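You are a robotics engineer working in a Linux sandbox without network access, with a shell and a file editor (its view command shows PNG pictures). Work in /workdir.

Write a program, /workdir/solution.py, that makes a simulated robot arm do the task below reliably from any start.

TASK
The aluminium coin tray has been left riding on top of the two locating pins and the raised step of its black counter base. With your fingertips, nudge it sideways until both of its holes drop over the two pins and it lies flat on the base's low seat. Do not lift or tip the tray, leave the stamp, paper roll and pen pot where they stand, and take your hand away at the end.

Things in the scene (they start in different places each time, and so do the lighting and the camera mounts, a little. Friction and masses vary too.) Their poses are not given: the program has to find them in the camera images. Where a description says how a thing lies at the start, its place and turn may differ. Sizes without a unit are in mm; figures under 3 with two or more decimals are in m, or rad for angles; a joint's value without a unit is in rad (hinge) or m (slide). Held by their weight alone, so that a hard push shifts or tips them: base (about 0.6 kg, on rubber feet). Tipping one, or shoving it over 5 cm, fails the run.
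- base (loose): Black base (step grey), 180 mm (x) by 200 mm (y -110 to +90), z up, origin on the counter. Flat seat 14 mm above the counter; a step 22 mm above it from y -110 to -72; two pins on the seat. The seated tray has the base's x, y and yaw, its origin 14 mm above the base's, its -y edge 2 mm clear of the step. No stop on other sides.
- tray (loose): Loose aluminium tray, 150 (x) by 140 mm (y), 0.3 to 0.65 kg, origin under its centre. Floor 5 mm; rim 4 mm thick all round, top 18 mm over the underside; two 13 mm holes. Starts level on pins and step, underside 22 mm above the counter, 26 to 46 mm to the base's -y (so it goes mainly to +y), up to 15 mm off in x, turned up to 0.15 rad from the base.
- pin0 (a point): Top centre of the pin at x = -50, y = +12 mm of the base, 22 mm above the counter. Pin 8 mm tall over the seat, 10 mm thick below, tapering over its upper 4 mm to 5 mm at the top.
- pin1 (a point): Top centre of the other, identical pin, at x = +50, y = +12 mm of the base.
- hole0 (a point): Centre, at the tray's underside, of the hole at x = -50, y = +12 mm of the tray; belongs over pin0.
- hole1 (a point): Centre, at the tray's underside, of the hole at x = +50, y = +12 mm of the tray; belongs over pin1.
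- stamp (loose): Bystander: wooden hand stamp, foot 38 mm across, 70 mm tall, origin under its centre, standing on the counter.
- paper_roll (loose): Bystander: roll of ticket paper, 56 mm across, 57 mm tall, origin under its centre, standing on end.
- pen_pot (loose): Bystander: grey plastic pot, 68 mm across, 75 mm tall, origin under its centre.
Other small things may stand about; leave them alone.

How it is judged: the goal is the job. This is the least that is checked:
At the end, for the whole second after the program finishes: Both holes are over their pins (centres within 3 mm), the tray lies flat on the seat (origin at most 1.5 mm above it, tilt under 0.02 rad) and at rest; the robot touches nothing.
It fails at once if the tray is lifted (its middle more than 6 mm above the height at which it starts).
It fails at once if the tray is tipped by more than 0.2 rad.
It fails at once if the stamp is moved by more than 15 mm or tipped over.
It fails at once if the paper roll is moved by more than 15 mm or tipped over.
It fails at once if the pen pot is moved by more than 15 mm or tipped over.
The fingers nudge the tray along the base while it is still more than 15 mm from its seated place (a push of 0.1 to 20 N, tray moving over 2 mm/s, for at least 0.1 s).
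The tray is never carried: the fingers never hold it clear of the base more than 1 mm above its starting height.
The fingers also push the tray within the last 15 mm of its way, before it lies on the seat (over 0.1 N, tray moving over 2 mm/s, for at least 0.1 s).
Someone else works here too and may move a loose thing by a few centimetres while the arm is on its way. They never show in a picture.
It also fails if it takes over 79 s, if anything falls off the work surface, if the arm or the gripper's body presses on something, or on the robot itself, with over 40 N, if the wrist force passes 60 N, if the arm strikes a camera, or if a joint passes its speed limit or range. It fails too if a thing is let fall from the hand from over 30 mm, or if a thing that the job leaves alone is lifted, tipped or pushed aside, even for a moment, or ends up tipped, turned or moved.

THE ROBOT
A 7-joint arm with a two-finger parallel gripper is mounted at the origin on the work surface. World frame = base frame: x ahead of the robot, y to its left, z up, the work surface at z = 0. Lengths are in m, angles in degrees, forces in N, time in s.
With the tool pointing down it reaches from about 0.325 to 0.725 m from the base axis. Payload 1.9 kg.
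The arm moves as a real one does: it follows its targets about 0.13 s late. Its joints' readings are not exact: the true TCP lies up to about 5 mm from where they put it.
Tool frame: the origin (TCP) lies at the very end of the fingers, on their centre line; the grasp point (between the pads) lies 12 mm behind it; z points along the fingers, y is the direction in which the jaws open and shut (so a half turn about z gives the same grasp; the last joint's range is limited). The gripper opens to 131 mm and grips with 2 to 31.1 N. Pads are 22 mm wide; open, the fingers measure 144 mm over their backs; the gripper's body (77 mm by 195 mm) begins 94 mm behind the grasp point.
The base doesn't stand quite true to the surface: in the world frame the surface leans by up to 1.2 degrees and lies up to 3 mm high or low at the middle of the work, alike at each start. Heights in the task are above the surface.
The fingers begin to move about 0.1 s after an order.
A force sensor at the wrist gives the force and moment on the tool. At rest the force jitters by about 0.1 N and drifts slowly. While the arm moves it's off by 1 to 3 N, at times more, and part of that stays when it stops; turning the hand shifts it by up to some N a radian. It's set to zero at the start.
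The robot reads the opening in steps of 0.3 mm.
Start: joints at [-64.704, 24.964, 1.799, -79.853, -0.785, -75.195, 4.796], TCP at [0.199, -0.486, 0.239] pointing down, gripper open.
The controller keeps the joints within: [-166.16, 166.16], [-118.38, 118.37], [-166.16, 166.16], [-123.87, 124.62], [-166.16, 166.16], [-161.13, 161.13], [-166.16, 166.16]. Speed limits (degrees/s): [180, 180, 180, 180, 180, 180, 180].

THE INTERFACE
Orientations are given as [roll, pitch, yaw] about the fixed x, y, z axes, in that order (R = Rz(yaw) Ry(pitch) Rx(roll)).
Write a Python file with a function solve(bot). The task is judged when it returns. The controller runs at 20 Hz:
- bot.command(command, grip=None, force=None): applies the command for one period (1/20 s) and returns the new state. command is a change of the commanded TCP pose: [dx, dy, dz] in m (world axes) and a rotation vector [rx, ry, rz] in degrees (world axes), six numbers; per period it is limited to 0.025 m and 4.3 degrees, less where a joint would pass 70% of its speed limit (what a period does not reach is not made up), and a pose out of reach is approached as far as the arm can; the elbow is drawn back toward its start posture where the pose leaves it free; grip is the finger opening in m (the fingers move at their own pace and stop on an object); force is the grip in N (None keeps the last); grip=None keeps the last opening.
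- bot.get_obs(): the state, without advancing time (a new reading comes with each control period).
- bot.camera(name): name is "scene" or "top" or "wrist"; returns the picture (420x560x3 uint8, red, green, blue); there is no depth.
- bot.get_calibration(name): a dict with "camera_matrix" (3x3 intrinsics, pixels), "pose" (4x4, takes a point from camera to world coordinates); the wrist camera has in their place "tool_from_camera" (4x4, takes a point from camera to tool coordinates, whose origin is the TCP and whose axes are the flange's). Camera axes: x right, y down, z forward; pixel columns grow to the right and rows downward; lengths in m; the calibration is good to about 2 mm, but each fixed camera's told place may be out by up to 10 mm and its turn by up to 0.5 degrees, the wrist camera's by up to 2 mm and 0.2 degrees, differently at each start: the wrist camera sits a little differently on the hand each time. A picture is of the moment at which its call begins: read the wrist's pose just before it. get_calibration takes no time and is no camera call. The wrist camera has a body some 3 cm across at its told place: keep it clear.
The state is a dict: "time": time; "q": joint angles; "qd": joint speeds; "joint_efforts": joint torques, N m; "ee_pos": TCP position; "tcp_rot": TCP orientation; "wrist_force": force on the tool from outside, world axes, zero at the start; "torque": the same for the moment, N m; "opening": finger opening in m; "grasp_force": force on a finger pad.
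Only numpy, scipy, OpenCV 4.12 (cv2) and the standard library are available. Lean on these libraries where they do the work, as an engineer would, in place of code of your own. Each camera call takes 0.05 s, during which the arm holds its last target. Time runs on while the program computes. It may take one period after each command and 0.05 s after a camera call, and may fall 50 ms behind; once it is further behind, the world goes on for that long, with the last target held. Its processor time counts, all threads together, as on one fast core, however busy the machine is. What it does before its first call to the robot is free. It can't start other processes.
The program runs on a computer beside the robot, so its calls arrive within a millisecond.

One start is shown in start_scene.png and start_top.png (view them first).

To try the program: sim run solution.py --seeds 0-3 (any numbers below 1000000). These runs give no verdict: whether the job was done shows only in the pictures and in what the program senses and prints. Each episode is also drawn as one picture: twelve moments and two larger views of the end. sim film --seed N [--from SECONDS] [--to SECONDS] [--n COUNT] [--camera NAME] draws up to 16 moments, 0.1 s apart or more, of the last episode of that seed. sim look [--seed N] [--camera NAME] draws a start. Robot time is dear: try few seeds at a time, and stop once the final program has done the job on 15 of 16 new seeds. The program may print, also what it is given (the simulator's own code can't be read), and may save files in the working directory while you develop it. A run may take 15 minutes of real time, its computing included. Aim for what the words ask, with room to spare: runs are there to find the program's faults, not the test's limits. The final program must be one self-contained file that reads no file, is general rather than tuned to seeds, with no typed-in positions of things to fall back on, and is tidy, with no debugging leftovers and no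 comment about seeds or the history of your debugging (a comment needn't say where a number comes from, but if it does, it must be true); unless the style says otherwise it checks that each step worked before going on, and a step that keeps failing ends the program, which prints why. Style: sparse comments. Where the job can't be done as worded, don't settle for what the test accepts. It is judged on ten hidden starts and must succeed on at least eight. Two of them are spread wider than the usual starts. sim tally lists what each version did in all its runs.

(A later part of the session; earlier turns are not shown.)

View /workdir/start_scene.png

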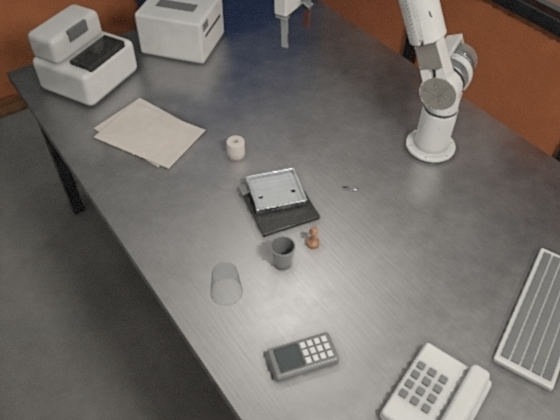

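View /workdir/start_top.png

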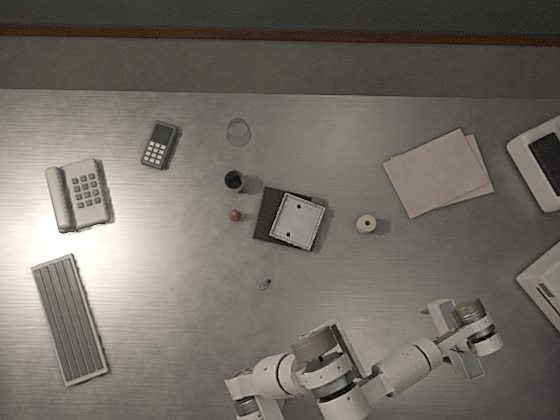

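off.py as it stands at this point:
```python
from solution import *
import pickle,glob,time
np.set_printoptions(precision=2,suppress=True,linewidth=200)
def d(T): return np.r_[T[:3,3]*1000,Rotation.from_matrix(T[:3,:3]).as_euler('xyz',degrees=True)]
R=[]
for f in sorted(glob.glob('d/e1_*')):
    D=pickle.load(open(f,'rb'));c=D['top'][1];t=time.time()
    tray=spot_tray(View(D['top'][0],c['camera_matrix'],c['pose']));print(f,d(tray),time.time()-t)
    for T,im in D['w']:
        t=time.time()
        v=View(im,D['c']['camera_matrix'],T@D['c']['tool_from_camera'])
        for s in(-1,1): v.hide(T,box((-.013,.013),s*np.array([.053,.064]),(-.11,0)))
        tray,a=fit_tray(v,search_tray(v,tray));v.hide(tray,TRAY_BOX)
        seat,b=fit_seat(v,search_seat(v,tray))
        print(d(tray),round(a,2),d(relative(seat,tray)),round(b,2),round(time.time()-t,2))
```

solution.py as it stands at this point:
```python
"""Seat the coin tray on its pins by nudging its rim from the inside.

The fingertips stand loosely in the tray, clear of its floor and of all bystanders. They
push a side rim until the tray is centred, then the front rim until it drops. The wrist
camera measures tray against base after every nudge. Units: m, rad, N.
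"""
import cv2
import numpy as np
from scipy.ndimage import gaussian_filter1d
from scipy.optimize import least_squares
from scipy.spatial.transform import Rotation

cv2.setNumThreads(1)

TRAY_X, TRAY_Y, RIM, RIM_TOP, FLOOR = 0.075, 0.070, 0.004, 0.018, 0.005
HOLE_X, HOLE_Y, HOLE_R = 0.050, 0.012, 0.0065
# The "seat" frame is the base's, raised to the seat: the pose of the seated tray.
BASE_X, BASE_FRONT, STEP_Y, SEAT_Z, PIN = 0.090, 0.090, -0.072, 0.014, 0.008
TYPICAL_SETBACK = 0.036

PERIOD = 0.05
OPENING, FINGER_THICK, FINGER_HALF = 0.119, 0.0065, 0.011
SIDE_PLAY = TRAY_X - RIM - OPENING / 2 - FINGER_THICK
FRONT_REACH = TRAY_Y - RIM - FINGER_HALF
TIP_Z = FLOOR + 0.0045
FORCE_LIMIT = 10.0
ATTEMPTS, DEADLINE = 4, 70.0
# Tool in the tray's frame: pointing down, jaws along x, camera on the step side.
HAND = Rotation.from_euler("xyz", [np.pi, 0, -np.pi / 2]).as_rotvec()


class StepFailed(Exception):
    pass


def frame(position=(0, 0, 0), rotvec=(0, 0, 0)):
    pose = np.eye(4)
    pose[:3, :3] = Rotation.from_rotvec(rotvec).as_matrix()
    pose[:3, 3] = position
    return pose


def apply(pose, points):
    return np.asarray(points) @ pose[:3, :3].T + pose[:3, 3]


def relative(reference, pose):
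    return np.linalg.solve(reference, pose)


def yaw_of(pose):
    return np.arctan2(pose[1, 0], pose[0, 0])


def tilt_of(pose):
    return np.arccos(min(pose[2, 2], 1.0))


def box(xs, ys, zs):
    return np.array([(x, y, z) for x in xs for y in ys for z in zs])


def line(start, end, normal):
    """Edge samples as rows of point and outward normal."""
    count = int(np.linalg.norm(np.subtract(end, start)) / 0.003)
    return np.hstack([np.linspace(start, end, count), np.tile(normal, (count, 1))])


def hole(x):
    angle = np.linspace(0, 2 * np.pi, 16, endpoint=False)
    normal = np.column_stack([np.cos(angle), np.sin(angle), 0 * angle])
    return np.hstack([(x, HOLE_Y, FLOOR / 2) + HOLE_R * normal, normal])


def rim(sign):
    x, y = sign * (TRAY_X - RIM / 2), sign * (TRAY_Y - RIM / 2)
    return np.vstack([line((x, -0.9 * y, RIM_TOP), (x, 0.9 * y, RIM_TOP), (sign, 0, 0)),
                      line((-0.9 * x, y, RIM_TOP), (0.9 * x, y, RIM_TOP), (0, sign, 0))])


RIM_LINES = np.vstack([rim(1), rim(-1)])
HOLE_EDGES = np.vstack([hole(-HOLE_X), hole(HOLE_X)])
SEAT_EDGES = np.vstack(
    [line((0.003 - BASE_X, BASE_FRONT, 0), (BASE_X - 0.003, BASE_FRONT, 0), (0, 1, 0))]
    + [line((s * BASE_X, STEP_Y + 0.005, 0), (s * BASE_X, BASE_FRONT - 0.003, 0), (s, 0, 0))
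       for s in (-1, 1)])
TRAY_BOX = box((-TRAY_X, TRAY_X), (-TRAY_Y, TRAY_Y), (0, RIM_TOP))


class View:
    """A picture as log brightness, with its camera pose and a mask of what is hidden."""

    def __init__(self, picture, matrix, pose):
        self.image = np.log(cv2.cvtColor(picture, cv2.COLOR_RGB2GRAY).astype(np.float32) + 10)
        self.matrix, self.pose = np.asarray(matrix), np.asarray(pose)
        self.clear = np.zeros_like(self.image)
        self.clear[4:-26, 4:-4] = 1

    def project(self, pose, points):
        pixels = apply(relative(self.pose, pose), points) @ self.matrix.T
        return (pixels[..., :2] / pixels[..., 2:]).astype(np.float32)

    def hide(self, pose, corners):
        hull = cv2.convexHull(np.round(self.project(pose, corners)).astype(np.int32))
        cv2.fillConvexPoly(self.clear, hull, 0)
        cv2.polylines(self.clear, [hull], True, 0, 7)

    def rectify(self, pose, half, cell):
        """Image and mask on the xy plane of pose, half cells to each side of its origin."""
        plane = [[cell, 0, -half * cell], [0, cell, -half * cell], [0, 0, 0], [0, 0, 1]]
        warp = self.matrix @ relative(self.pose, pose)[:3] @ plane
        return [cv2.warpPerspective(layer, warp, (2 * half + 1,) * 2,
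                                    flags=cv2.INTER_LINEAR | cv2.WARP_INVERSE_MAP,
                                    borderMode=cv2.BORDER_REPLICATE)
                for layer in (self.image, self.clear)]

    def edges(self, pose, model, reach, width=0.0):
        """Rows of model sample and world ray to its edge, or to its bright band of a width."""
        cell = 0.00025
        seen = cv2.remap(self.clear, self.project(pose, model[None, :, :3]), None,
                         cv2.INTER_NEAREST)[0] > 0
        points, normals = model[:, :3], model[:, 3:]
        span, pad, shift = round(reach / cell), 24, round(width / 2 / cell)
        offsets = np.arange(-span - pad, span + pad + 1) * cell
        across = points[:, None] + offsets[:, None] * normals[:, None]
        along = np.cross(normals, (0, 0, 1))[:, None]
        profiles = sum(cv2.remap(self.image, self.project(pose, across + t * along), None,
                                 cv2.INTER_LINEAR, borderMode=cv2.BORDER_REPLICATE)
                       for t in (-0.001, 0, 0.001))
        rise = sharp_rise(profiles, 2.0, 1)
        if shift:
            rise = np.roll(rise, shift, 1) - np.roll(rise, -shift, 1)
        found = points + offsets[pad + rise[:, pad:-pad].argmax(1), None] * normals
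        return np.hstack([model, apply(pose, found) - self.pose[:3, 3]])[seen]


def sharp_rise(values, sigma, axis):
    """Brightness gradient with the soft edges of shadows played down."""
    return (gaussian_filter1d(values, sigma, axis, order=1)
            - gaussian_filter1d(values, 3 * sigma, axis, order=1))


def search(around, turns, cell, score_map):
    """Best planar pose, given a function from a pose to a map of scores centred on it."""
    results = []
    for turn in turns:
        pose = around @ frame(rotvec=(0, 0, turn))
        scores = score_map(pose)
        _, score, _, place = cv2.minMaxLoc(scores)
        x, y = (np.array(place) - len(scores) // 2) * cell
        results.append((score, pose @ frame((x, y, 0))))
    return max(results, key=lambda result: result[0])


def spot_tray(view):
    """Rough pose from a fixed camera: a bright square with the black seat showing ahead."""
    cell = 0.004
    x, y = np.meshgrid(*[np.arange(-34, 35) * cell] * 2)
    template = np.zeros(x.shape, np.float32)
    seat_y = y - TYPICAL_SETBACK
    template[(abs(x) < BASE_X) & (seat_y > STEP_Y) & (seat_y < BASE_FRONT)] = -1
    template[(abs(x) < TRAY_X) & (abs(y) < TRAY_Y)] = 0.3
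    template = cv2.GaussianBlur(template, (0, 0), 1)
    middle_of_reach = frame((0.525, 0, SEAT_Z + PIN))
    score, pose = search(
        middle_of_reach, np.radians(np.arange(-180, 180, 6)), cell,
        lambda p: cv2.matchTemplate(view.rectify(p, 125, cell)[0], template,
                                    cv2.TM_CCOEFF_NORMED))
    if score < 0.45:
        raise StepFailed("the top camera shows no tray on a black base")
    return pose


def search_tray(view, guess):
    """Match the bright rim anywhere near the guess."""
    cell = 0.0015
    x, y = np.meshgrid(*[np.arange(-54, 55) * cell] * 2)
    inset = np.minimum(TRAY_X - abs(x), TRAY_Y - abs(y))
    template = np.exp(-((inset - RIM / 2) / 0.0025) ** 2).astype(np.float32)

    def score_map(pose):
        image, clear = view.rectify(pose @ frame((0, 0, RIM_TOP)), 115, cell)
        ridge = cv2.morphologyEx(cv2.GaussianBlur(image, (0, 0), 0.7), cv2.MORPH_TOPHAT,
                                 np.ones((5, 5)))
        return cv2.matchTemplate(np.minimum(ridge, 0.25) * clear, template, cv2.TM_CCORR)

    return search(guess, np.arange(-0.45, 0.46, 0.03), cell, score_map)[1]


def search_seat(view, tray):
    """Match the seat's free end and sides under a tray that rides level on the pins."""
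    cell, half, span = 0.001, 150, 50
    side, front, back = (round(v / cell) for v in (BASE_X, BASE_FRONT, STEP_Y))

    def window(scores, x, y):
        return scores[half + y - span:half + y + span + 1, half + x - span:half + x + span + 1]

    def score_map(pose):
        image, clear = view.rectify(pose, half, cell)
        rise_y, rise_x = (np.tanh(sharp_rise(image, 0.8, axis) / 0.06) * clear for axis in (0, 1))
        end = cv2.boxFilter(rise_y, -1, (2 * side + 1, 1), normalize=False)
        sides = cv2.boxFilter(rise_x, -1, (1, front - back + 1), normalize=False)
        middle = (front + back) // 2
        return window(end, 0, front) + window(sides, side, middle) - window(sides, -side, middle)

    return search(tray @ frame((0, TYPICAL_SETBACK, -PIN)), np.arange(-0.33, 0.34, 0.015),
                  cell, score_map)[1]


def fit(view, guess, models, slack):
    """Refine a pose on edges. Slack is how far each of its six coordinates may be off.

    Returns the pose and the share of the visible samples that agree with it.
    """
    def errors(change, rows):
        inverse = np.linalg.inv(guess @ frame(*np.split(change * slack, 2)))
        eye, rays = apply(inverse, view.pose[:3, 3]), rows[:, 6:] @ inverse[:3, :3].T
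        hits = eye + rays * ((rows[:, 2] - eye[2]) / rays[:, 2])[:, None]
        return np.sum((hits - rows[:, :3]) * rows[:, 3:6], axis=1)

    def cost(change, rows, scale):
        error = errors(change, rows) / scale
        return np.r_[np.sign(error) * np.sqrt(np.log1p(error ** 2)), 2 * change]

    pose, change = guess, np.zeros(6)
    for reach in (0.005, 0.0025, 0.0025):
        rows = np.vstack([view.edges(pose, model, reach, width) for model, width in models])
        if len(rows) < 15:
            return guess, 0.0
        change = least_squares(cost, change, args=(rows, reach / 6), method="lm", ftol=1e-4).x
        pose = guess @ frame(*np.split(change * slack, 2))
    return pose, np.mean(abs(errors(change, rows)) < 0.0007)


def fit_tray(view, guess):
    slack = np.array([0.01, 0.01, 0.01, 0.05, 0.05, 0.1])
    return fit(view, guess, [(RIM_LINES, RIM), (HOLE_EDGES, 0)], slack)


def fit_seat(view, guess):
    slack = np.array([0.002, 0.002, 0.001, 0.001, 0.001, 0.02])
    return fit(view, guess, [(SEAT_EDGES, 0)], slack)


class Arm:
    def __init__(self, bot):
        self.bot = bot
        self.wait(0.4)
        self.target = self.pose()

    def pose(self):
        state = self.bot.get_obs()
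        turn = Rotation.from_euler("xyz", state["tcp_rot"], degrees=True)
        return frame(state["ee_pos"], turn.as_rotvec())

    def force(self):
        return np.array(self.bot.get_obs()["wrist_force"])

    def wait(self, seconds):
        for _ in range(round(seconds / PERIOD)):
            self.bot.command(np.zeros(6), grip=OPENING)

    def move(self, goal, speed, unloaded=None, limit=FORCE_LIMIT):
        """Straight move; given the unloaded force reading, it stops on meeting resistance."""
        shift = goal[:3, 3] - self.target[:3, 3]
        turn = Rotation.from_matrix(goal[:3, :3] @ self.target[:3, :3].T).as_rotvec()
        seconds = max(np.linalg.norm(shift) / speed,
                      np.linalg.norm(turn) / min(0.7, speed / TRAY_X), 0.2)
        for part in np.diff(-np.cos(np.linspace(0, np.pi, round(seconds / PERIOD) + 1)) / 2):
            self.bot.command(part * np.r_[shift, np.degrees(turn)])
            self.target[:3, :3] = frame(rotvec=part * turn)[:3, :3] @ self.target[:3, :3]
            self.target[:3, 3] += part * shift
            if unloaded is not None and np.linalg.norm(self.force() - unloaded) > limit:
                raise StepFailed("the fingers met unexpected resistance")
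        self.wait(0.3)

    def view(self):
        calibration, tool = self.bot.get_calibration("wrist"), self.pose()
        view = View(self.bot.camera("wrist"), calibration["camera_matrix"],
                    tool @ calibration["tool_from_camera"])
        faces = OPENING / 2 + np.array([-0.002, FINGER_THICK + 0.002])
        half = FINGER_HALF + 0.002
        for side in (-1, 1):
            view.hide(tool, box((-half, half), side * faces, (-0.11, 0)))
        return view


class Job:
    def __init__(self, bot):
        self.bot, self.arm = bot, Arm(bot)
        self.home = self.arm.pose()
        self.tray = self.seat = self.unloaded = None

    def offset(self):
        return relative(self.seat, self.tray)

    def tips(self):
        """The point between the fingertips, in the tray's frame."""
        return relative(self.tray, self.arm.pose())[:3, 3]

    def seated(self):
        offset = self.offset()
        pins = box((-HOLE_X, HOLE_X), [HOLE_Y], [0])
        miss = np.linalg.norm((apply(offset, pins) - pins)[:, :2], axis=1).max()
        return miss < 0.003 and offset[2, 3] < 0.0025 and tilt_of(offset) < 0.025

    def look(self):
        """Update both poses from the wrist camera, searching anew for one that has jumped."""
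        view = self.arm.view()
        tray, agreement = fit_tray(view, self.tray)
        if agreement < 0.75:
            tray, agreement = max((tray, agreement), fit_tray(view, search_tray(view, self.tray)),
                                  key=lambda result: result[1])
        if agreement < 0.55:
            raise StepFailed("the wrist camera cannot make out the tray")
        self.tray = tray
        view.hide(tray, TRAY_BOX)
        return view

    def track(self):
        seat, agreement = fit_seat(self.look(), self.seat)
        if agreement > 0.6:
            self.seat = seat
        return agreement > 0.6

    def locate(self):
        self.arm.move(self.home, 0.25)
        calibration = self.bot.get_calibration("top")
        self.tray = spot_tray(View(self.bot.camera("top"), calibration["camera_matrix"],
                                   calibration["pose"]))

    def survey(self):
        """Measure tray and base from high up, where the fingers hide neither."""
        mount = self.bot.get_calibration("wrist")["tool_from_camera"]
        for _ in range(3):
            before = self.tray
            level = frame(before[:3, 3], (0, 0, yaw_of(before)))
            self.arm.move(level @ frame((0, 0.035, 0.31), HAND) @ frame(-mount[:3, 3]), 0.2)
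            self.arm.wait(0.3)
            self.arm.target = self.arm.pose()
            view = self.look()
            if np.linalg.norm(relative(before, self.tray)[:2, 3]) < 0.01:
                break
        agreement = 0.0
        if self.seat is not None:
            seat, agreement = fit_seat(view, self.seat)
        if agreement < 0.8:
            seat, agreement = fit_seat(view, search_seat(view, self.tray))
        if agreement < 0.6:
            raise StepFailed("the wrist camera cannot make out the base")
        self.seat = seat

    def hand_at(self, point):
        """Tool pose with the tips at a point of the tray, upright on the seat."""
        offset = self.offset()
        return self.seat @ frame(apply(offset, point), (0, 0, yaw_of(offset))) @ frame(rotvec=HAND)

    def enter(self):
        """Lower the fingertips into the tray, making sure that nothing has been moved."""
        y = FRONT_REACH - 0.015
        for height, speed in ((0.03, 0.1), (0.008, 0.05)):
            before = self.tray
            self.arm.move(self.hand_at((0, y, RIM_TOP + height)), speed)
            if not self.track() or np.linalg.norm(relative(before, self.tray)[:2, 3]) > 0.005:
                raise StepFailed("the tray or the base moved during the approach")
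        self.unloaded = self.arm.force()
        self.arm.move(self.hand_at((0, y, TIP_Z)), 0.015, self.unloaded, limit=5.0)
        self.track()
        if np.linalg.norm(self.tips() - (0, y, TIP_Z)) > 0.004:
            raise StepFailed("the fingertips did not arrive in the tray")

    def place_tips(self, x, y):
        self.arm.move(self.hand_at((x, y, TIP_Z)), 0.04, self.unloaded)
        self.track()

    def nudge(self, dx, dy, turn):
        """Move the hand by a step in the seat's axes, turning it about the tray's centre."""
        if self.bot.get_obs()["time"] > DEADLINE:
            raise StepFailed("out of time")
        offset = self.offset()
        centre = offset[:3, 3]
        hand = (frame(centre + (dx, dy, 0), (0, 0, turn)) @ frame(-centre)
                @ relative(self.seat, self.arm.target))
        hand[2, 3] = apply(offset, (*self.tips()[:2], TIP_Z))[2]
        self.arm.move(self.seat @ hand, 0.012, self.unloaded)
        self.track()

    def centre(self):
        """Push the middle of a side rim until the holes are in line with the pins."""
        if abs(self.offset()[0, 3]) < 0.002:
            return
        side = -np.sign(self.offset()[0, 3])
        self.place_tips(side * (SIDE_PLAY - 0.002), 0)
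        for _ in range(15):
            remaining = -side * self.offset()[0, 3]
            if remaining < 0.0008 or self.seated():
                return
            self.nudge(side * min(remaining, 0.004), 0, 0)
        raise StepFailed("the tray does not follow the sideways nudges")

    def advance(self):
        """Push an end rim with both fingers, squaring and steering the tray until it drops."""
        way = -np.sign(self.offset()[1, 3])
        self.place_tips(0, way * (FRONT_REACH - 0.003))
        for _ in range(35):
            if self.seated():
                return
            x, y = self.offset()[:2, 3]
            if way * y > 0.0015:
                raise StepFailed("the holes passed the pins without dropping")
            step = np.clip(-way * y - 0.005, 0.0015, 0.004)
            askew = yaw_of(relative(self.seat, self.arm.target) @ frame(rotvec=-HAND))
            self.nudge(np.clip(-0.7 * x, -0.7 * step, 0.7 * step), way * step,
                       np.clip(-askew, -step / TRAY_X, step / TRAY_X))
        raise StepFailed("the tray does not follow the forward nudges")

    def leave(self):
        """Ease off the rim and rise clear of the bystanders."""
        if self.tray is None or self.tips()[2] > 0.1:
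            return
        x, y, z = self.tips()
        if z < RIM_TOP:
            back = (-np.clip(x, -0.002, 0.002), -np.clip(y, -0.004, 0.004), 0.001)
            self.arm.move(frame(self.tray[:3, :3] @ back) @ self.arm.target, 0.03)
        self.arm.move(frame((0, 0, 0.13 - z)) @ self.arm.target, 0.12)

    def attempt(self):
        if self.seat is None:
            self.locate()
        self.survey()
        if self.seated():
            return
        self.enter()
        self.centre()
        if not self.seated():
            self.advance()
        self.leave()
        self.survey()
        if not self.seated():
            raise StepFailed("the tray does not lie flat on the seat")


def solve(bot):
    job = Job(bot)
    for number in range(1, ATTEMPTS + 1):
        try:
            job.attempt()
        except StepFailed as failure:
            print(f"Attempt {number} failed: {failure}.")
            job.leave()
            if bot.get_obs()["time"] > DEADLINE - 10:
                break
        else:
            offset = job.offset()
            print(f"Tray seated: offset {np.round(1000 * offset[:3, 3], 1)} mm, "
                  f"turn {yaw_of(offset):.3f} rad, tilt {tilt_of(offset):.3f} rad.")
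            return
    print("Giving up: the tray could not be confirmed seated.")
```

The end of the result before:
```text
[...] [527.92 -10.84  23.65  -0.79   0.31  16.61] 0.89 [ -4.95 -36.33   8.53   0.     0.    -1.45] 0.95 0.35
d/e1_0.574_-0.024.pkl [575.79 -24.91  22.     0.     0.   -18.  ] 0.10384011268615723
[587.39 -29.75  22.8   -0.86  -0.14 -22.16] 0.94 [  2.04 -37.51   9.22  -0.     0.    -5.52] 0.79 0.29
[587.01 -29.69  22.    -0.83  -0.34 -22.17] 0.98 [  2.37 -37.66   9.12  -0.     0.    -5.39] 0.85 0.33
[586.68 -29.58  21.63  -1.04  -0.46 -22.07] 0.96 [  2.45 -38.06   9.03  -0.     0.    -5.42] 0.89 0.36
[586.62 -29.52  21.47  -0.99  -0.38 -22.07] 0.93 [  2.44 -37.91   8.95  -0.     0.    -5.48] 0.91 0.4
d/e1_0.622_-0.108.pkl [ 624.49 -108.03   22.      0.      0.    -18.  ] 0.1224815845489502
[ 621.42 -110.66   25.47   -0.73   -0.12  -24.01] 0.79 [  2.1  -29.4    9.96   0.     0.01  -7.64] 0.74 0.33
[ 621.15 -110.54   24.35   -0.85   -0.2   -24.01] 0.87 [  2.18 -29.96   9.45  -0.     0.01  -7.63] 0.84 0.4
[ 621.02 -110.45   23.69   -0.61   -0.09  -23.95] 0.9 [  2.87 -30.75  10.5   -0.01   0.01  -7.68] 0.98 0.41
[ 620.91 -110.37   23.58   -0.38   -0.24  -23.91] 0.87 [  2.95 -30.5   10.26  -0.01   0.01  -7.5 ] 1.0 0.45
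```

```bash
cd /workdir; cat >> off.py <<'E'
        if '0.518' in f or '0.494' in f:
            r,cl=v.rectify(seat,260,.00045)
            r=np.clip((r-3.4)/1.8*255,0,255).astype('uint8');r=cv2.cvtColor(r,8);r[cl<.5,0]=160
            for p in SEAT_EDGES[::4]: cv2.circle(r,tuple(np.round(p[:2]/.00045+260).astype(int).tolist()),1,(0,0,255),-1)
            R.append(r)
cv2.imwrite('m.png',np.vstack([np.hstack([R[0],R[1],R[3]]),np.hstack([R[4],R[5],R[7]])]))
E
python3 off.py >/dev/null
```

View /workdir/m.png

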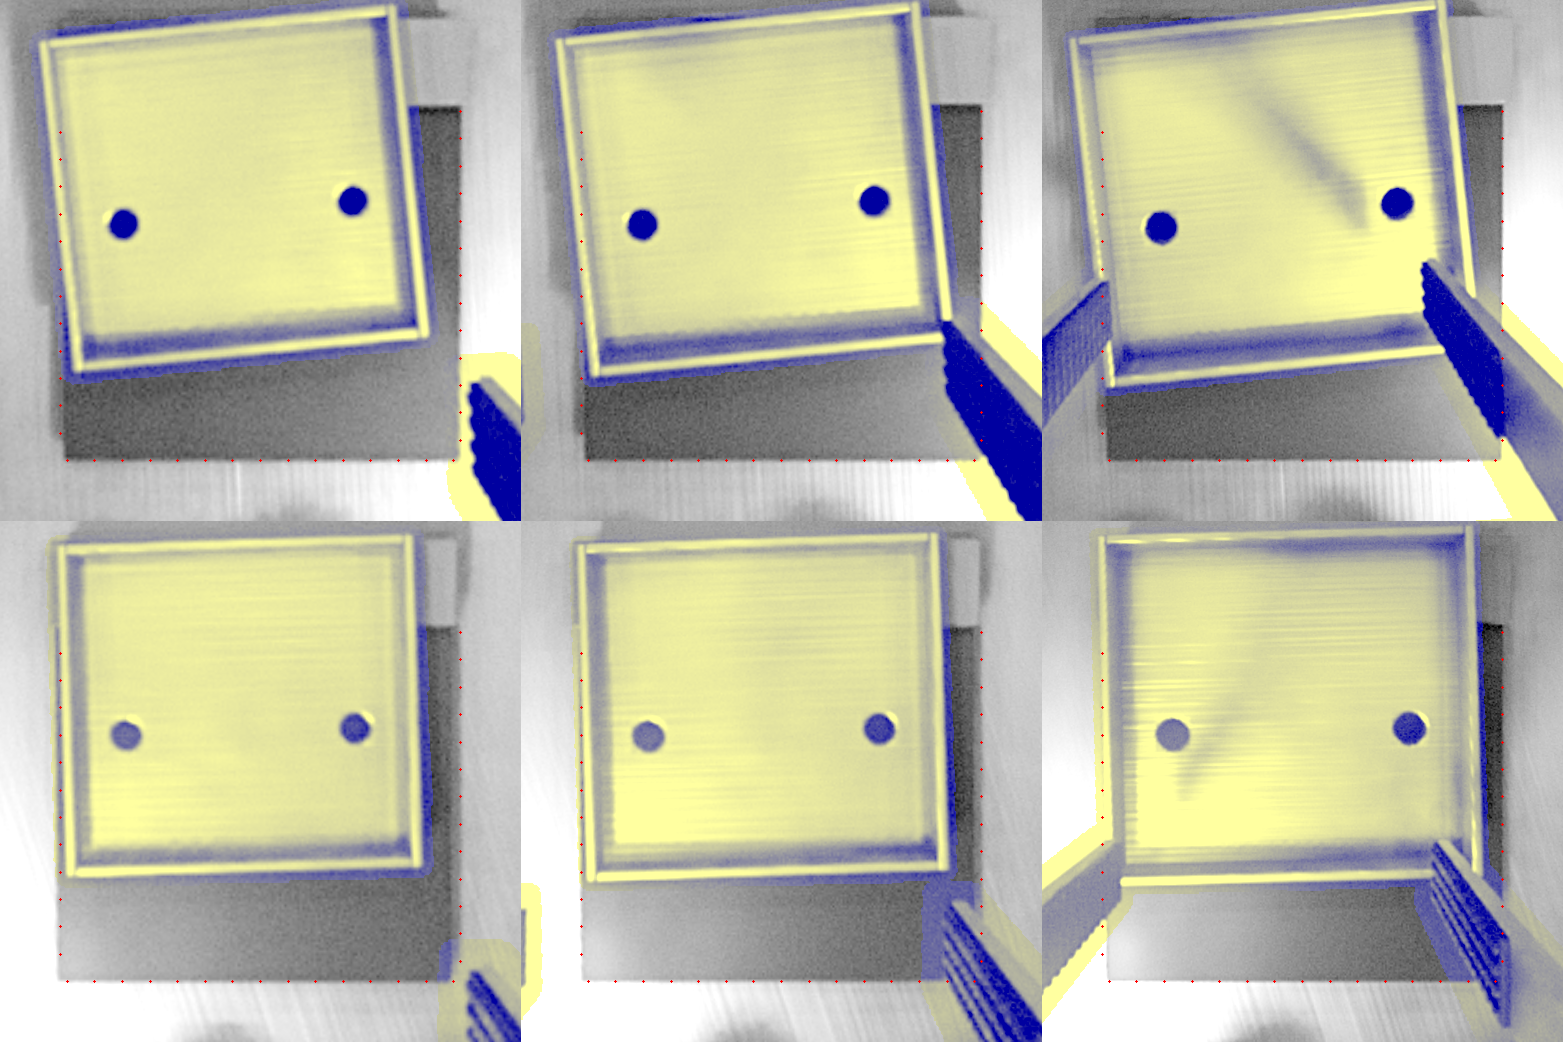

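```bash
cd /workdir; cat > tail.py <<'E'

import pickle
np.set_printoptions(precision=1,suppress=True,linewidth=200)
LOG=[];EXTRA=False;VERB=True
def _d(T): return np.r_[T[:3,3]*1000,Rotation.from_matrix(T[:3,:3]).as_euler('xyz',degrees=True)]
class _B:
    def __init__(s,b): s.b=b
    def __getattr__(s,n): return getattr(s.b,n)
    def camera(s,n):
        o=s.b.get_obs();im=s.b.camera(n);LOG.append(dict(n=n,o=o,im=im,c=s.b.get_calibration(n),tag=''));return im
def _wrap(name):
    f=getattr(Job,name)
    def g(s,*a,**k):
        first=s.seat is None
        r=f(s,*a,**k)
        LOG[-1].update(tray=s.tray,seat=s.seat,tag=name)
        t=f"{s.bot.get_obs()['time']:5.1f} {name:10s} {_d(s.offset())} tips {s.tips()*1000} seat {_d(s.seat)[[0,1,2,5]]} F {s.arm.force()-(0 if s.unloaded is None else s.unloaded)}"
        LOG[-1]['txt']=t
        if VERB or name=='survey': print(t)
        if EXTRA and name=='survey' and first:
            T=s.arm.target.copy()
            for p in ((.06,0,0),(.13,0,0),(0,-.1,0),(-.13,0,0),(-.06,0,0),(0,.09,0)):
                s.arm.move(frame(s.seat[:3,:3]@p)@T,.2);s.arm.wait(.2);s.arm.view();LOG[-1]['tag']='extra'
            s.arm.target=s.arm.pose();s.arm.move(T,.2)
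        return r
    setattr(Job,name,g)
for _n in('survey','enter','place_tips','nudge'): _wrap(_n)
_solve=solve
def solve(bot):
    LOG.clear()
    try: _solve(_B(bot))
    finally:
        k=int(LOG[0]['c']['pose'][0][3]*1e7)%100000;print('log',k)
        pickle.dump(LOG,open(f'd/r_{k}.pkl','wb'))
E
(cat solution.py; sed 's/EXTRA=False/EXTRA=True/' tail.py) > dbg.py; sim run dbg.py --seeds 3-4
```

```text
seed 3: ran (73.32 s, 0.57 s of it while the program computed)
  peaks (forces smoothed over 0.04 s; joint_speed as a share of its limit): {'wrist_N': 5.92, 'joint_speed': 0.33}
  printed:
      5.5 survey     [-11.9 -36.7  10.3   0.    0.   -5.8] tips [-20.5  97.5 136.3] seat [508.8  43.8  13.2   3.3] F [-0.1 -0.2 -0.3]
     16.3 enter      [-12.8 -37.8  11.1   0.1  -0.5  -6.2] tips [ 0.2 40.2  9.5] seat [508.5  44.3  12.1   3.7] F [ 0.3 -0.   0.2]
     17.7 place_tips [-12.6 -38.   10.8   0.   -0.5  -6. ] tips [3.2 0.7 9.5] seat [508.1  44.3  12.3   3.6] F [0.3 0.3 0.1]
     18.4 nudge      [-10.8 -38.4  10.8   0.3  -0.2  -5.8] tips [5.2 0.7 9.4] seat [508.1  44.3  12.3   3.5] F [-0.8 -0.4  1.8]
     19.1 nudge      [ -6.5 -37.9  10.8  -0.1  -0.5  -5.8] tips [5.2 0.6 9.4] seat [508.   44.3  12.3   3.5] F [-1.   0.3  1.1]
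     19.8 nudge      [ -2.3 -38.   10.8   0.   -0.4  -5.7] tips [5.2 0.5 9.4] seat [507.9  44.3  12.3   3.4] F [-1.1 -0.1  1.1]
     20.3 nudge      [  0.1 -38.1  10.9   0.   -0.4  -5.7] tips [5.1 0.7 9.3] seat [507.9  44.3  12.2   3.5] F [-1.4  0.1  1. ]
     22.0 place_tips [  0.1 -37.2  10.9   0.   -0.3  -5.7] tips [-0.2 51.4  9.3] seat [508.2  43.9  12.4   3.7] F [0.5 0.1 0.2]
     22.7 nudge      [ -0.2 -36.2  11.2  -0.1  -0.3  -4.5] tips [-2.3 54.1  9.2] seat [508.3  44.2  12.1   3.7] F [ 0.1 -0.8 -0.5]
     23.5 nudge      [  0.6 -31.9  11.4  -0.   -0.3  -1.4] tips [-2.2 54.2  9.4] seat [508.3  44.3  12.    3.7] F [ 0.3 -0.6 -0.7]
     24.2 nudge      [  1.2 -29.5  11.7  -0.1  -0.2  -0.3] tips [-2.1 55.6  9.5] seat [508.2  44.4  11.8   3.8] F [-0.1 -0.5  0. ]
     24.9 nudge      [  1.1 -25.7  11.6  -0.2  -0.3   0.3] tips [-2.2 55.8  9.6] seat [508.5  44.3  11.9   3.6] F [ 1.1 -0.6  0.1]
     25.6 nudge      [ -0.3 -21.8  11.2  -0.1  -0.2   0.2] tips [-2.3 55.9  9.7] seat [508.5  44.3  12.1   3.6] F [ 1.  -0.8  0.6]
     26.3 nudge      [ -0.5 -17.8  11.2  -0.2  -0.3   0.1] tips [-2.4 55.9  9.2] seat [508.6  44.3  12.1   3.6] F [-0.1 -0.9  0.8]
     27.0 nudge      [  0.2 -13.6  11.3  -0.2  -0.2   0.1] tips [-2.4 55.8  9.3] seat [508.6  44.2  12.1   3.6] F [ 0.3 -1.  -0.4]
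     27.7 nudge      [ 0.1 -9.4 11.2 -0.3 -0.3  0. ] tips [-2.3 55.8  9.5] seat [508.6  44.2  12.1   3.6] F [ 0.1 -0.8 -0.7]
     28.4 nudge      [-0.  -5.8 11.1 -0.3 -0.3  0.1] tips [-2.3 56.   9.5] seat [508.6  44.2  12.1   3.6] F [ 0.3 -0.8 -0.8]
     28.9 nudge      [-0.3  1.3  3.1 -0.2 -0.1 -0.4] tips [-2.2 51.4 17.1] seat [508.6  44.1  12.3   3.5] F [ 0.3  0.2 -0.3]
     29.9 nudge      [-0.2  1.4  2.8 -0.1 -0.2 -0.3] tips [-2.1 51.9  9.5] seat [508.4  44.   12.7   3.5] F [0.6 0.3 0.4]
     30.5 nudge      [-0.2  1.3  2.8 -0.3 -0.2 -0.4] tips [-2.1 53.3  9.4] seat [508.5  44.1  12.6   3.5] F [ 0.5 -0.1 -0. ]
     31.0 nudge      [-0.2  1.5  2.8 -0.3 -0.3 -0.3] tips [-1.9 54.8  9.4] seat [508.5  44.   12.6   3.5] F [0.3 0.3 0.3]
     31.6 nudge      [-0.1  1.6  2.7 -0.2 -0.1 -0.2] tips [-1.8 55.7  9.4] seat [508.4  43.9  12.7   3.4] F [ 0.  -1.1  0.6]
    Attempt 1 failed: the holes passed the pins without dropping.
     34.3 survey     [-0.   1.9  4.4 -0.5 -0.7 -0.1] tips [-12.2 104.2 132.8] seat [509.2  44.   12.3   3.4] F [ 0.7  0.2 -0.1]
     38.0 enter      [-0.1  1.4  2.9 -0.1 -0.3 -0.3] tips [ 0.  40.2  9.7] seat [508.4  43.9  12.6   3.6] F [ 0.1 -0.3 -0.1]
     40.6 place_tips [-0.2  2.1  3.2  1.5 -0.6 -0.3] tips [  0.8 -51.8  11. ] seat [507.8  43.9  12.3   3.3] F [-0.1 -0.4 -0.2]
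     41.2 nudge      [-0.2  2.2  3.5  2.   0.2  0.3] tips [  0.1 -53.4  10. ] seat [508.   43.9  12.    3.3] F [ 0.3 -0.2 -0.1]
     41.7 nudge      [-1.3  2.2  3.7  1.9  0.   1.3] tips [  0.3 -55.1   9.5] seat [509.1  43.9  11.9   2.2] F [ 0.  -0.1 -0.2]
     42.3 nudge      [-1.   1.   3.8  1.9 -0.4  0.4] tips [  0.7 -55.1   9.3] seat [509.1  43.9  11.9   2.2] F [-0.2  0.4  0.1]
     42.8 nudge      [-0.7  0.5  3.7  2.  -0.6  0. ] tips [  1.  -55.5   9.6] seat [509.1  43.9  11.9   2.2] F [-1.3  2.8  0.8]
     43.4 nudge      [-0.1 -1.1  3.7  2.1 -0.5  0.4] tips [  1.1 -55.2   9.6] seat [509.1  43.9  11.9   2.2] F [-1.9  4.2  2.1]
     43.9 nudge      [ 0.6 -3.   3.8  2.2 -0.8 -0.1] tips [  1.3 -55.5   9.5] seat [509.1  43.9  11.9   2.2] F [-1.6  4.1  1.4]
    Attempt 2 failed: the holes passed the pins without dropping.
     47.2 survey     [ 0.2 -0.6  4.2 -0.  -0.5 -0.7] tips [-12.8 106.1 132.6] seat [510.5  41.3  12.3   2.8] F [ 0.5 -0.3 -0.2]
     50.9 enter      [-1.7 -3.6  7.1 -0.5 -0.3 -1. ] tips [-0.  40.3  9.6] seat [511.2  43.9   8.4   3. ] F [ 0.1  0.2 -0.3]
     51.5 place_tips [-1.7 -3.4  7.2 -0.4 -0.1 -0.8] tips [-0.2 52.4  9.2] seat [511.3  43.7   8.4   3. ] F [-0.   0.1 -0.5]
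     52.1 nudge      [-1.7 -3.3  7.1 -0.5 -0.2 -0.8] tips [-0.  53.7  9.4] seat [511.3  43.6   8.4   2.9] F [ 0.   0.1 -0.5]
     52.6 nudge      [-1.6 -3.3  7.1 -0.4 -0.1 -0.8] tips [ 1.1 54.9  9.6] seat [511.3  43.6   8.4   2.9] F [-0.6 -0.8  0.7]
     53.2 nudge      [-0.8 -1.9  7.1 -0.4 -0.2 -0.4] tips [ 1.4 55.3  9.4] seat [511.3  43.6   8.4   2.9] F [-1.1 -1.3  0.5]
     53.7 nudge      [-0.5 -1.4  7.  -0.2 -0.2 -0.2] tips [ 1.5 55.8  9.2] seat [511.3  43.5   8.4   2.9] F [-2.1 -2.6  0.8]
     54.3 nudge      [-0.4 -1.2  6.8 -0.2 -0.1 -0. ] tips [ 1.5 55.9  9.3] seat [511.8  44.6   8.6   2.9] F [-2.  -4.  -0.1]
     54.8 nudge      [-0.3 -0.7  6.2 -0.4 -0.1  0. ] tips [ 1.4 55.8  9.4] seat [512.9  47.5   9.1   3. ] F [-0.9 -2.9 -2. ]
     55.4 nudge      [-0.5 -0.5  6.1 -0.3 -0.1 -0.1] tips [ 1.4 55.8  9.4] seat [513.   48.2   9.2   3.1] F [-0.4 -2.9 -2.9]
     55.9 nudge      [-0.5 -0.3  6.  -0.3 -0.1 -0.1] tips [ 1.4 55.8  9.5] seat [513.1  49.4   9.4   3.2] F [-0.5 -2.8 -2.5]
     56.5 nudge      [-0.4 -0.2  5.8 -0.2 -0.  -0. ] tips [ 1.5 55.9  9.5] seat [513.3  50.4   9.5   3.3] F [-0.5 -3.6 -2.9]
     57.0 nudge      [-0.2  0.1  5.3 -0.3 -0.1 -0.1] tips [ 1.4 55.9  9.5] seat [513.4  52.3  10.    3.4] F [-0.3 -3.  -2.6]
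     57.6 nudge      [-0.4  0.1  5.3 -0.2 -0.1 -0. ] tips [ 1.4 55.9  9.5] seat [513.6  53.4   9.9   3.4] F [-0.1 -3.1 -2.6]
     58.1 nudge      [-0.3  0.3  5.1 -0.2 -0.1 -0.1] tips [ 1.4 55.9  9.5] seat [513.7  54.8  10.1   3.6] F [-0.4 -3.4 -2.2]
     58.7 nudge      [-0.5  0.   5.5 -0.3 -0.1  0. ] tips [ 1.5 55.9  9.6] seat [514.1  56.8   9.7   3.6] F [-0.2 -3.1 -2.7]
     59.2 nudge      [-0.4  0.1  5.4 -0.3 -0.1 -0.1] tips [ 1.4 55.9  9.5] seat [514.2  57.9   9.8   3.7] F [-0.4 -3.3 -1.8]
     59.8 nudge      [-0.5 -0.   5.7 -0.3 -0.1  0. ] tips [ 1.5 55.9  9.5] seat [514.5  59.8   9.5   3.7] F [-0.4 -3.3 -1.5]
     60.3 nudge      [-0.5  0.1  5.5 -0.2 -0.1 -0.1] tips [ 1.5 55.9  9.4] seat [514.7  61.1   9.7   3.8] F [-0.4 -3.1 -1.7]
     60.9 nudge      [-0.4  0.1  5.4 -0.3 -0.1 -0.1] tips [ 1.4 55.9  9.5] seat [515.   62.8   9.7   3.8] F [-0.3 -3.1 -1.9]
     61.4 nudge      [-0.3  0.3  5.1 -0.3 -0.1 -0.1] tips [ 1.4 55.9  9.5] seat [514.9  63.9  10.    3.9] F [-0.3 -3.2 -1.9]
     62.0 nudge      [-0.7 -0.2  6.  -0.3 -0.1 -0. ] tips [ 1.5 55.9  9.5] seat [515.5  66.1   9.1   4. ] F [-0.4 -3.1 -1.9]
     62.5 nudge      [-0.5 -0.1  5.8 -0.3 -0.1 -0. ] tips [ 1.5 55.9  9.4] seat [515.6  67.1   9.3   4. ] F [-0.7 -3.5 -1.3]
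     63.1 nudge      [-0.4  0.1  5.5 -0.3 -0.  -0. ] tips [ 1.4 55.9  9.5] seat [515.9  69.1   9.6   4.1] F [-0.3 -3.1 -1.4]
     63.6 nudge      [-0.3  0.2  5.3 -0.3 -0.  -0. ] tips [ 1.5 55.9  9.5] seat [515.9  70.1   9.7   4.2] F [-0.6 -3.3 -1.6]
     64.2 nudge      [-0.3  0.2  5.3 -0.3 -0.  -0. ] tips [ 1.4 55.9  9.5] seat [516.1  71.7   9.7   4.3] F [-0.3 -3.4 -2. ]
     64.7 nudge      [-0.2  0.3  5.  -0.3 -0.1 -0.1] tips [ 1.4 55.9  9.5] seat [516.1  73.2  10.    4.4] F [-0.2 -3.4 -1.6]
     65.3 nudge      [-0.2  0.4  4.9 -0.3 -0.1 -0. ] tips [ 1.5 55.9  9.5] seat [516.1  74.4  10.1   4.4] F [-0.5 -3.4 -1.4]
     65.8 nudge      [-0.5 -0.   5.8 -0.3  0.  -0.1] tips [ 1.4 55.9  9.5] seat [516.5  76.4   9.2   4.5] F [ 0.1 -3.2 -1.2]
     66.4 nudge      [-0.4  0.1  5.6 -0.3 -0.1 -0. ] tips [ 1.5 55.9  9.4] seat [516.5  77.8   9.4   4.6] F [-0.6 -3.5 -1.3]
     66.9 nudge      [-0.3  0.2  5.4 -0.3  0.1 -0.1] tips [ 1.4 55.9  9.5] seat [516.7  79.5   9.5   4.7] F [-0.6 -3.5 -1.4]
     67.5 nudge      [-0.3  0.3  5.1 -0.3 -0.  -0.1] tips [ 1.4 55.9  9.5] seat [516.7  80.5   9.8   4.8] F [-0.5 -3.8 -1. ]
     68.0 nudge      [-0.6 -0.1  5.9 -0.3 -0.  -0. ] tips [ 1.4 55.9  9.4] seat [517.2  82.8   9.    4.8] F [-0.3 -3.4 -1.1]
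     68.6 nudge      [-0.5 -0.   5.7 -0.3  0.  -0.1] tips [ 1.4 55.9  9.5] seat [517.3  83.9   9.2   4.9] F [-0.5 -3.5 -1. ]
     69.1 nudge      [-0.4  0.2  5.5 -0.3 -0.1 -0.1] tips [ 1.4 55.9  9.4] seat [517.4  85.6   9.4   5. ] F [-0.5 -3.8 -0.6]
     69.7 nudge      [-0.4  0.2  5.3 -0.3 -0.  -0.1] tips [ 1.5 55.8  9.5] seat [517.5  86.7   9.6   5.1] F [-0.5 -3.8 -0.9]
     70.2 nudge      [-0.5  0.   5.7 -0.3 -0.  -0.1] tips [ 1.4 55.9  9.5] seat [517.8  88.8   9.1   5.2] F [-0.2 -3.4 -1.2]
    Attempt 3 failed: out of time.
    Giving up: the tray could not be confirmed seated.
    log 48933
seed 4: ran (61.66 s, 0.51 s of it while the program computed)
  peaks (forces smoothed over 0.04 s; joint_speed as a share of its limit): {'wrist_N': 6.48, 'joint_speed': 0.61}
  printed:
      6.3 survey     [  3.1 -38.6  10.8  -0.    0.   -5.5] tips [-11.4 104.8 134.3] seat [595.5   8.1  10.9 -16.7] F [0.2 0.7 0.1]
     17.2 enter      [  3.6 -39.1  10.3   0.1   0.2  -5.4] tips [ 0.1 40.4  9.8] seat [594.3   8.7  10.3 -16.8] F [-0.  -0.1 -0.2]
     18.6 place_tips [  3.5 -39.3  10.6   0.1   0.2  -5.5] tips [-2.8  0.7  9.8] seat [594.1   8.8  10.  -16.6] F [ 0.2 -0.2 -0.5]
     19.2 nudge      [  2.1 -39.   10.5   0.1   0.3  -5.5] tips [-4.6 -0.1 10. ] seat [594.1   8.8  10.1 -16.6] F [ 0.8 -0.6 -0.6]
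     19.8 nudge      [ -0.3 -38.4  10.3   0.2   0.4  -5.4] tips [-4.5 -0.3 10.1] seat [594.2   8.8  10.2 -16.6] F [ 1.1  0.  -0.1]
     21.4 place_tips [ -0.8 -37.7  10.4  -1.1   0.5  -5.7] tips [ 0.1 51.2 10.7] seat [594.4   8.7  10.4 -16.8] F [ 0.  -0.1 -0.1]
     22.2 nudge      [ -0.3 -35.9   9.8   0.3   0.5  -3.9] tips [-1.3 53.8  8.9] seat [594.3   8.6  10.5 -16.8] F [ 0.1 -0.5 -0. ]
     22.9 nudge      [  0.3 -31.9   9.9   0.2   0.1  -1.3] tips [-1.1 54.6  9.5] seat [594.2   8.3  10.7 -16.8] F [ 0.1 -0.8 -1.2]
     23.6 nudge      [  1.2 -29.4   9.8   0.2   0.2   0.1] tips [-0.8 56.  10. ] seat [594.2   8.4  10.9 -16.8] F [-0.3 -0.5 -0.4]
     24.3 nudge      [  0.7 -25.3   9.5   0.2   0.2   0.2] tips [-1.  56.  10.1] seat [594.1   8.1  11.1 -16.9] F [ 0.3 -1.2  0.1]
     25.0 nudge      [ -0.5 -21.4   9.6  -0.1  -0.2  -0.2] tips [-0.8 55.9  9.9] seat [594.2   8.2  11.2 -16.7] F [-0.2 -1.   0.4]
     25.7 nudge      [  0.  -17.8   9.5   0.2  -0.3  -0. ] tips [-0.9 56.1  9.7] seat [594.2   8.1  11.2 -16.7] F [-0.4 -1.3  0.4]
     26.4 nudge      [  0.  -13.2   9.4   0.3  -0.2   0.1] tips [-0.9 56.   9.8] seat [594.2   8.2  11.2 -16.7] F [ 0.2 -1.1 -0.2]
     27.1 nudge      [-0.1 -9.5  9.5  0.  -0.2 -0. ] tips [-0.9 56.   9.9] seat [594.2   8.3  11.2 -16.7] F [-0.4 -0.6 -0. ]
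     27.8 nudge      [ 0.1 -5.8  9.3  0.2 -0.2  0. ] tips [-0.9 56.   9.8] seat [594.2   8.2  11.2 -16.7] F [-0.3 -1.  -0.4]
     28.4 nudge      [ 0.4  1.1  2.6  0.3  0.  -0.1] tips [-1.6 51.6 17.1] seat [594.6   8.4  10.7 -16.7] F [ 0.2 -0.6 -0. ]
     29.3 nudge      [0.6 1.2 2.4 0.4 0.3 0.1] tips [-2.  51.9 10. ] seat [594.6   8.5  10.7 -16.7] F [ 0.2  0.2 -0.5]
     32.1 survey     [ 0.3  1.5  4.1  0.4 -0.5  0. ] tips [-10.9 104.2 132.9] seat [595.5   8.4  10.2 -16.7] F [-0.3 -0.5 -0.2]
    Attempt 1 failed: the tray does not lie flat on the seat.
     32.9 survey     [ 0.3  1.4  4.4  0.3 -0.9  0.1] tips [ -9.9 105.9 133.9] seat [595.6   8.5  10.  -16.7] F [-0.1 -0.1 -0.6]
     36.6 enter      [0.5 1.2 2.6 0.5 0.1 0.2] tips [ 0.2 39.9  9.7] seat [594.5   8.5  10.6 -16.8] F [ 0.2  0.  -0. ]
     39.3 place_tips [ 0.3  1.9  3.1  2.4 -0.2 -0.1] tips [  0.9 -52.4  11.2] seat [594.1   8.6  10.1 -16.6] F [ 0.1  0.1 -0.2]
     39.8 nudge      [ 0.3  1.9  3.2  2.4 -0.1 -0. ] tips [  0.6 -54.    9.7] seat [594.1   8.6  10.1 -16.6] F [ 0.1  0.3 -0.2]
     40.4 nudge      [ 0.1  1.4  3.4  2.3 -0.3  0.1] tips [  0.7 -54.5   9.3] seat [594.1   8.6  10.1 -16.6] F [1.  1.  1.4]
     40.9 nudge      [-0.4 -0.2  3.3  2.6  0.   0.3] tips [  0.4 -55.    9.8] seat [594.    8.6  10.1 -16.6] F [0.7 1.  0.7]
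     41.5 nudge      [-0.2 -1.   3.4  2.7 -0.2 -0.1] tips [  0.7 -55.2   9.7] seat [594.1   8.6  10.  -16.7] F [-0.1  1.7  1.3]
     42.0 nudge      [-0.  -1.1  3.4  2.8 -0.3 -0. ] tips [  0.7 -55.2   9.8] seat [594.1   8.6  10.  -16.6] F [-0.4  4.2  2.7]
     42.6 nudge      [ 0.  -3.6  3.2  2.9 -0.3 -0.1] tips [  0.8 -55.4  10.1] seat [594.8   8.4  10.1 -16.5] F [0.9 4.6 3.6]
    Attempt 2 failed: the holes passed the pins without dropping.
     45.8 survey     [-0.1 -1.6  4.2  0.6  0.1 -0.2] tips [-13.2 105.6 132.2] seat [595.5   5.7  10.1 -16.6] F [ 0.  -0.2 -0.1]
     49.5 enter      [ 0.1 -1.8  2.5  0.3  0.1 -0. ] tips [-0.1 40.7  9.3] seat [594.5   5.8  10.6 -16.6] F [ 0.3 -0.1  0.1]
     50.2 place_tips [ 0.1 -1.7  2.3  0.2  0.2 -0. ] tips [-0.5 52.7  9.6] seat [594.5   5.7  10.7 -16.6] F [-0.2 -0.2 -0.1]
     52.9 survey     [-0.1 -1.5  4.2  0.5 -0.1 -0.1] tips [-12.4 104.7 132.1] seat [595.5   5.7  10.1 -16.6] F [-0.1 -0.2 -0.1]
    Attempt 3 failed: the tray does not lie flat on the seat.
     53.8 survey     [-0.1 -1.4  4.2  0.5 -0.8 -0.1] tips [-10.2 106.3 133.6] seat [595.5   5.6  10.1 -16.6] F [ 0.  -0.3  0.1]
     57.5 enter      [ 0.1 -1.8  2.4  0.   0.2 -0. ] tips [ 0.1 39.9  9.8] seat [594.5   5.9  10.6 -16.6] F [ 0.1 -0.   0.1]
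     60.3 survey     [-0.1 -1.4  4.2  0.4 -0.7 -0.1] tips [-10.6 103.9 132.5] seat [595.5   5.6  10.1 -16.6] F [0.1 0.  0.1]
    Attempt 4 failed: the tray does not lie flat on the seat.
    Giving up: the tray could not be confirmed seated.
    log 25525
seed 3 drawn, picture: /workdir/pics/film_7_3.png
seed 4 drawn, picture: /workdir/pics/film_7_4.png
2 run
```

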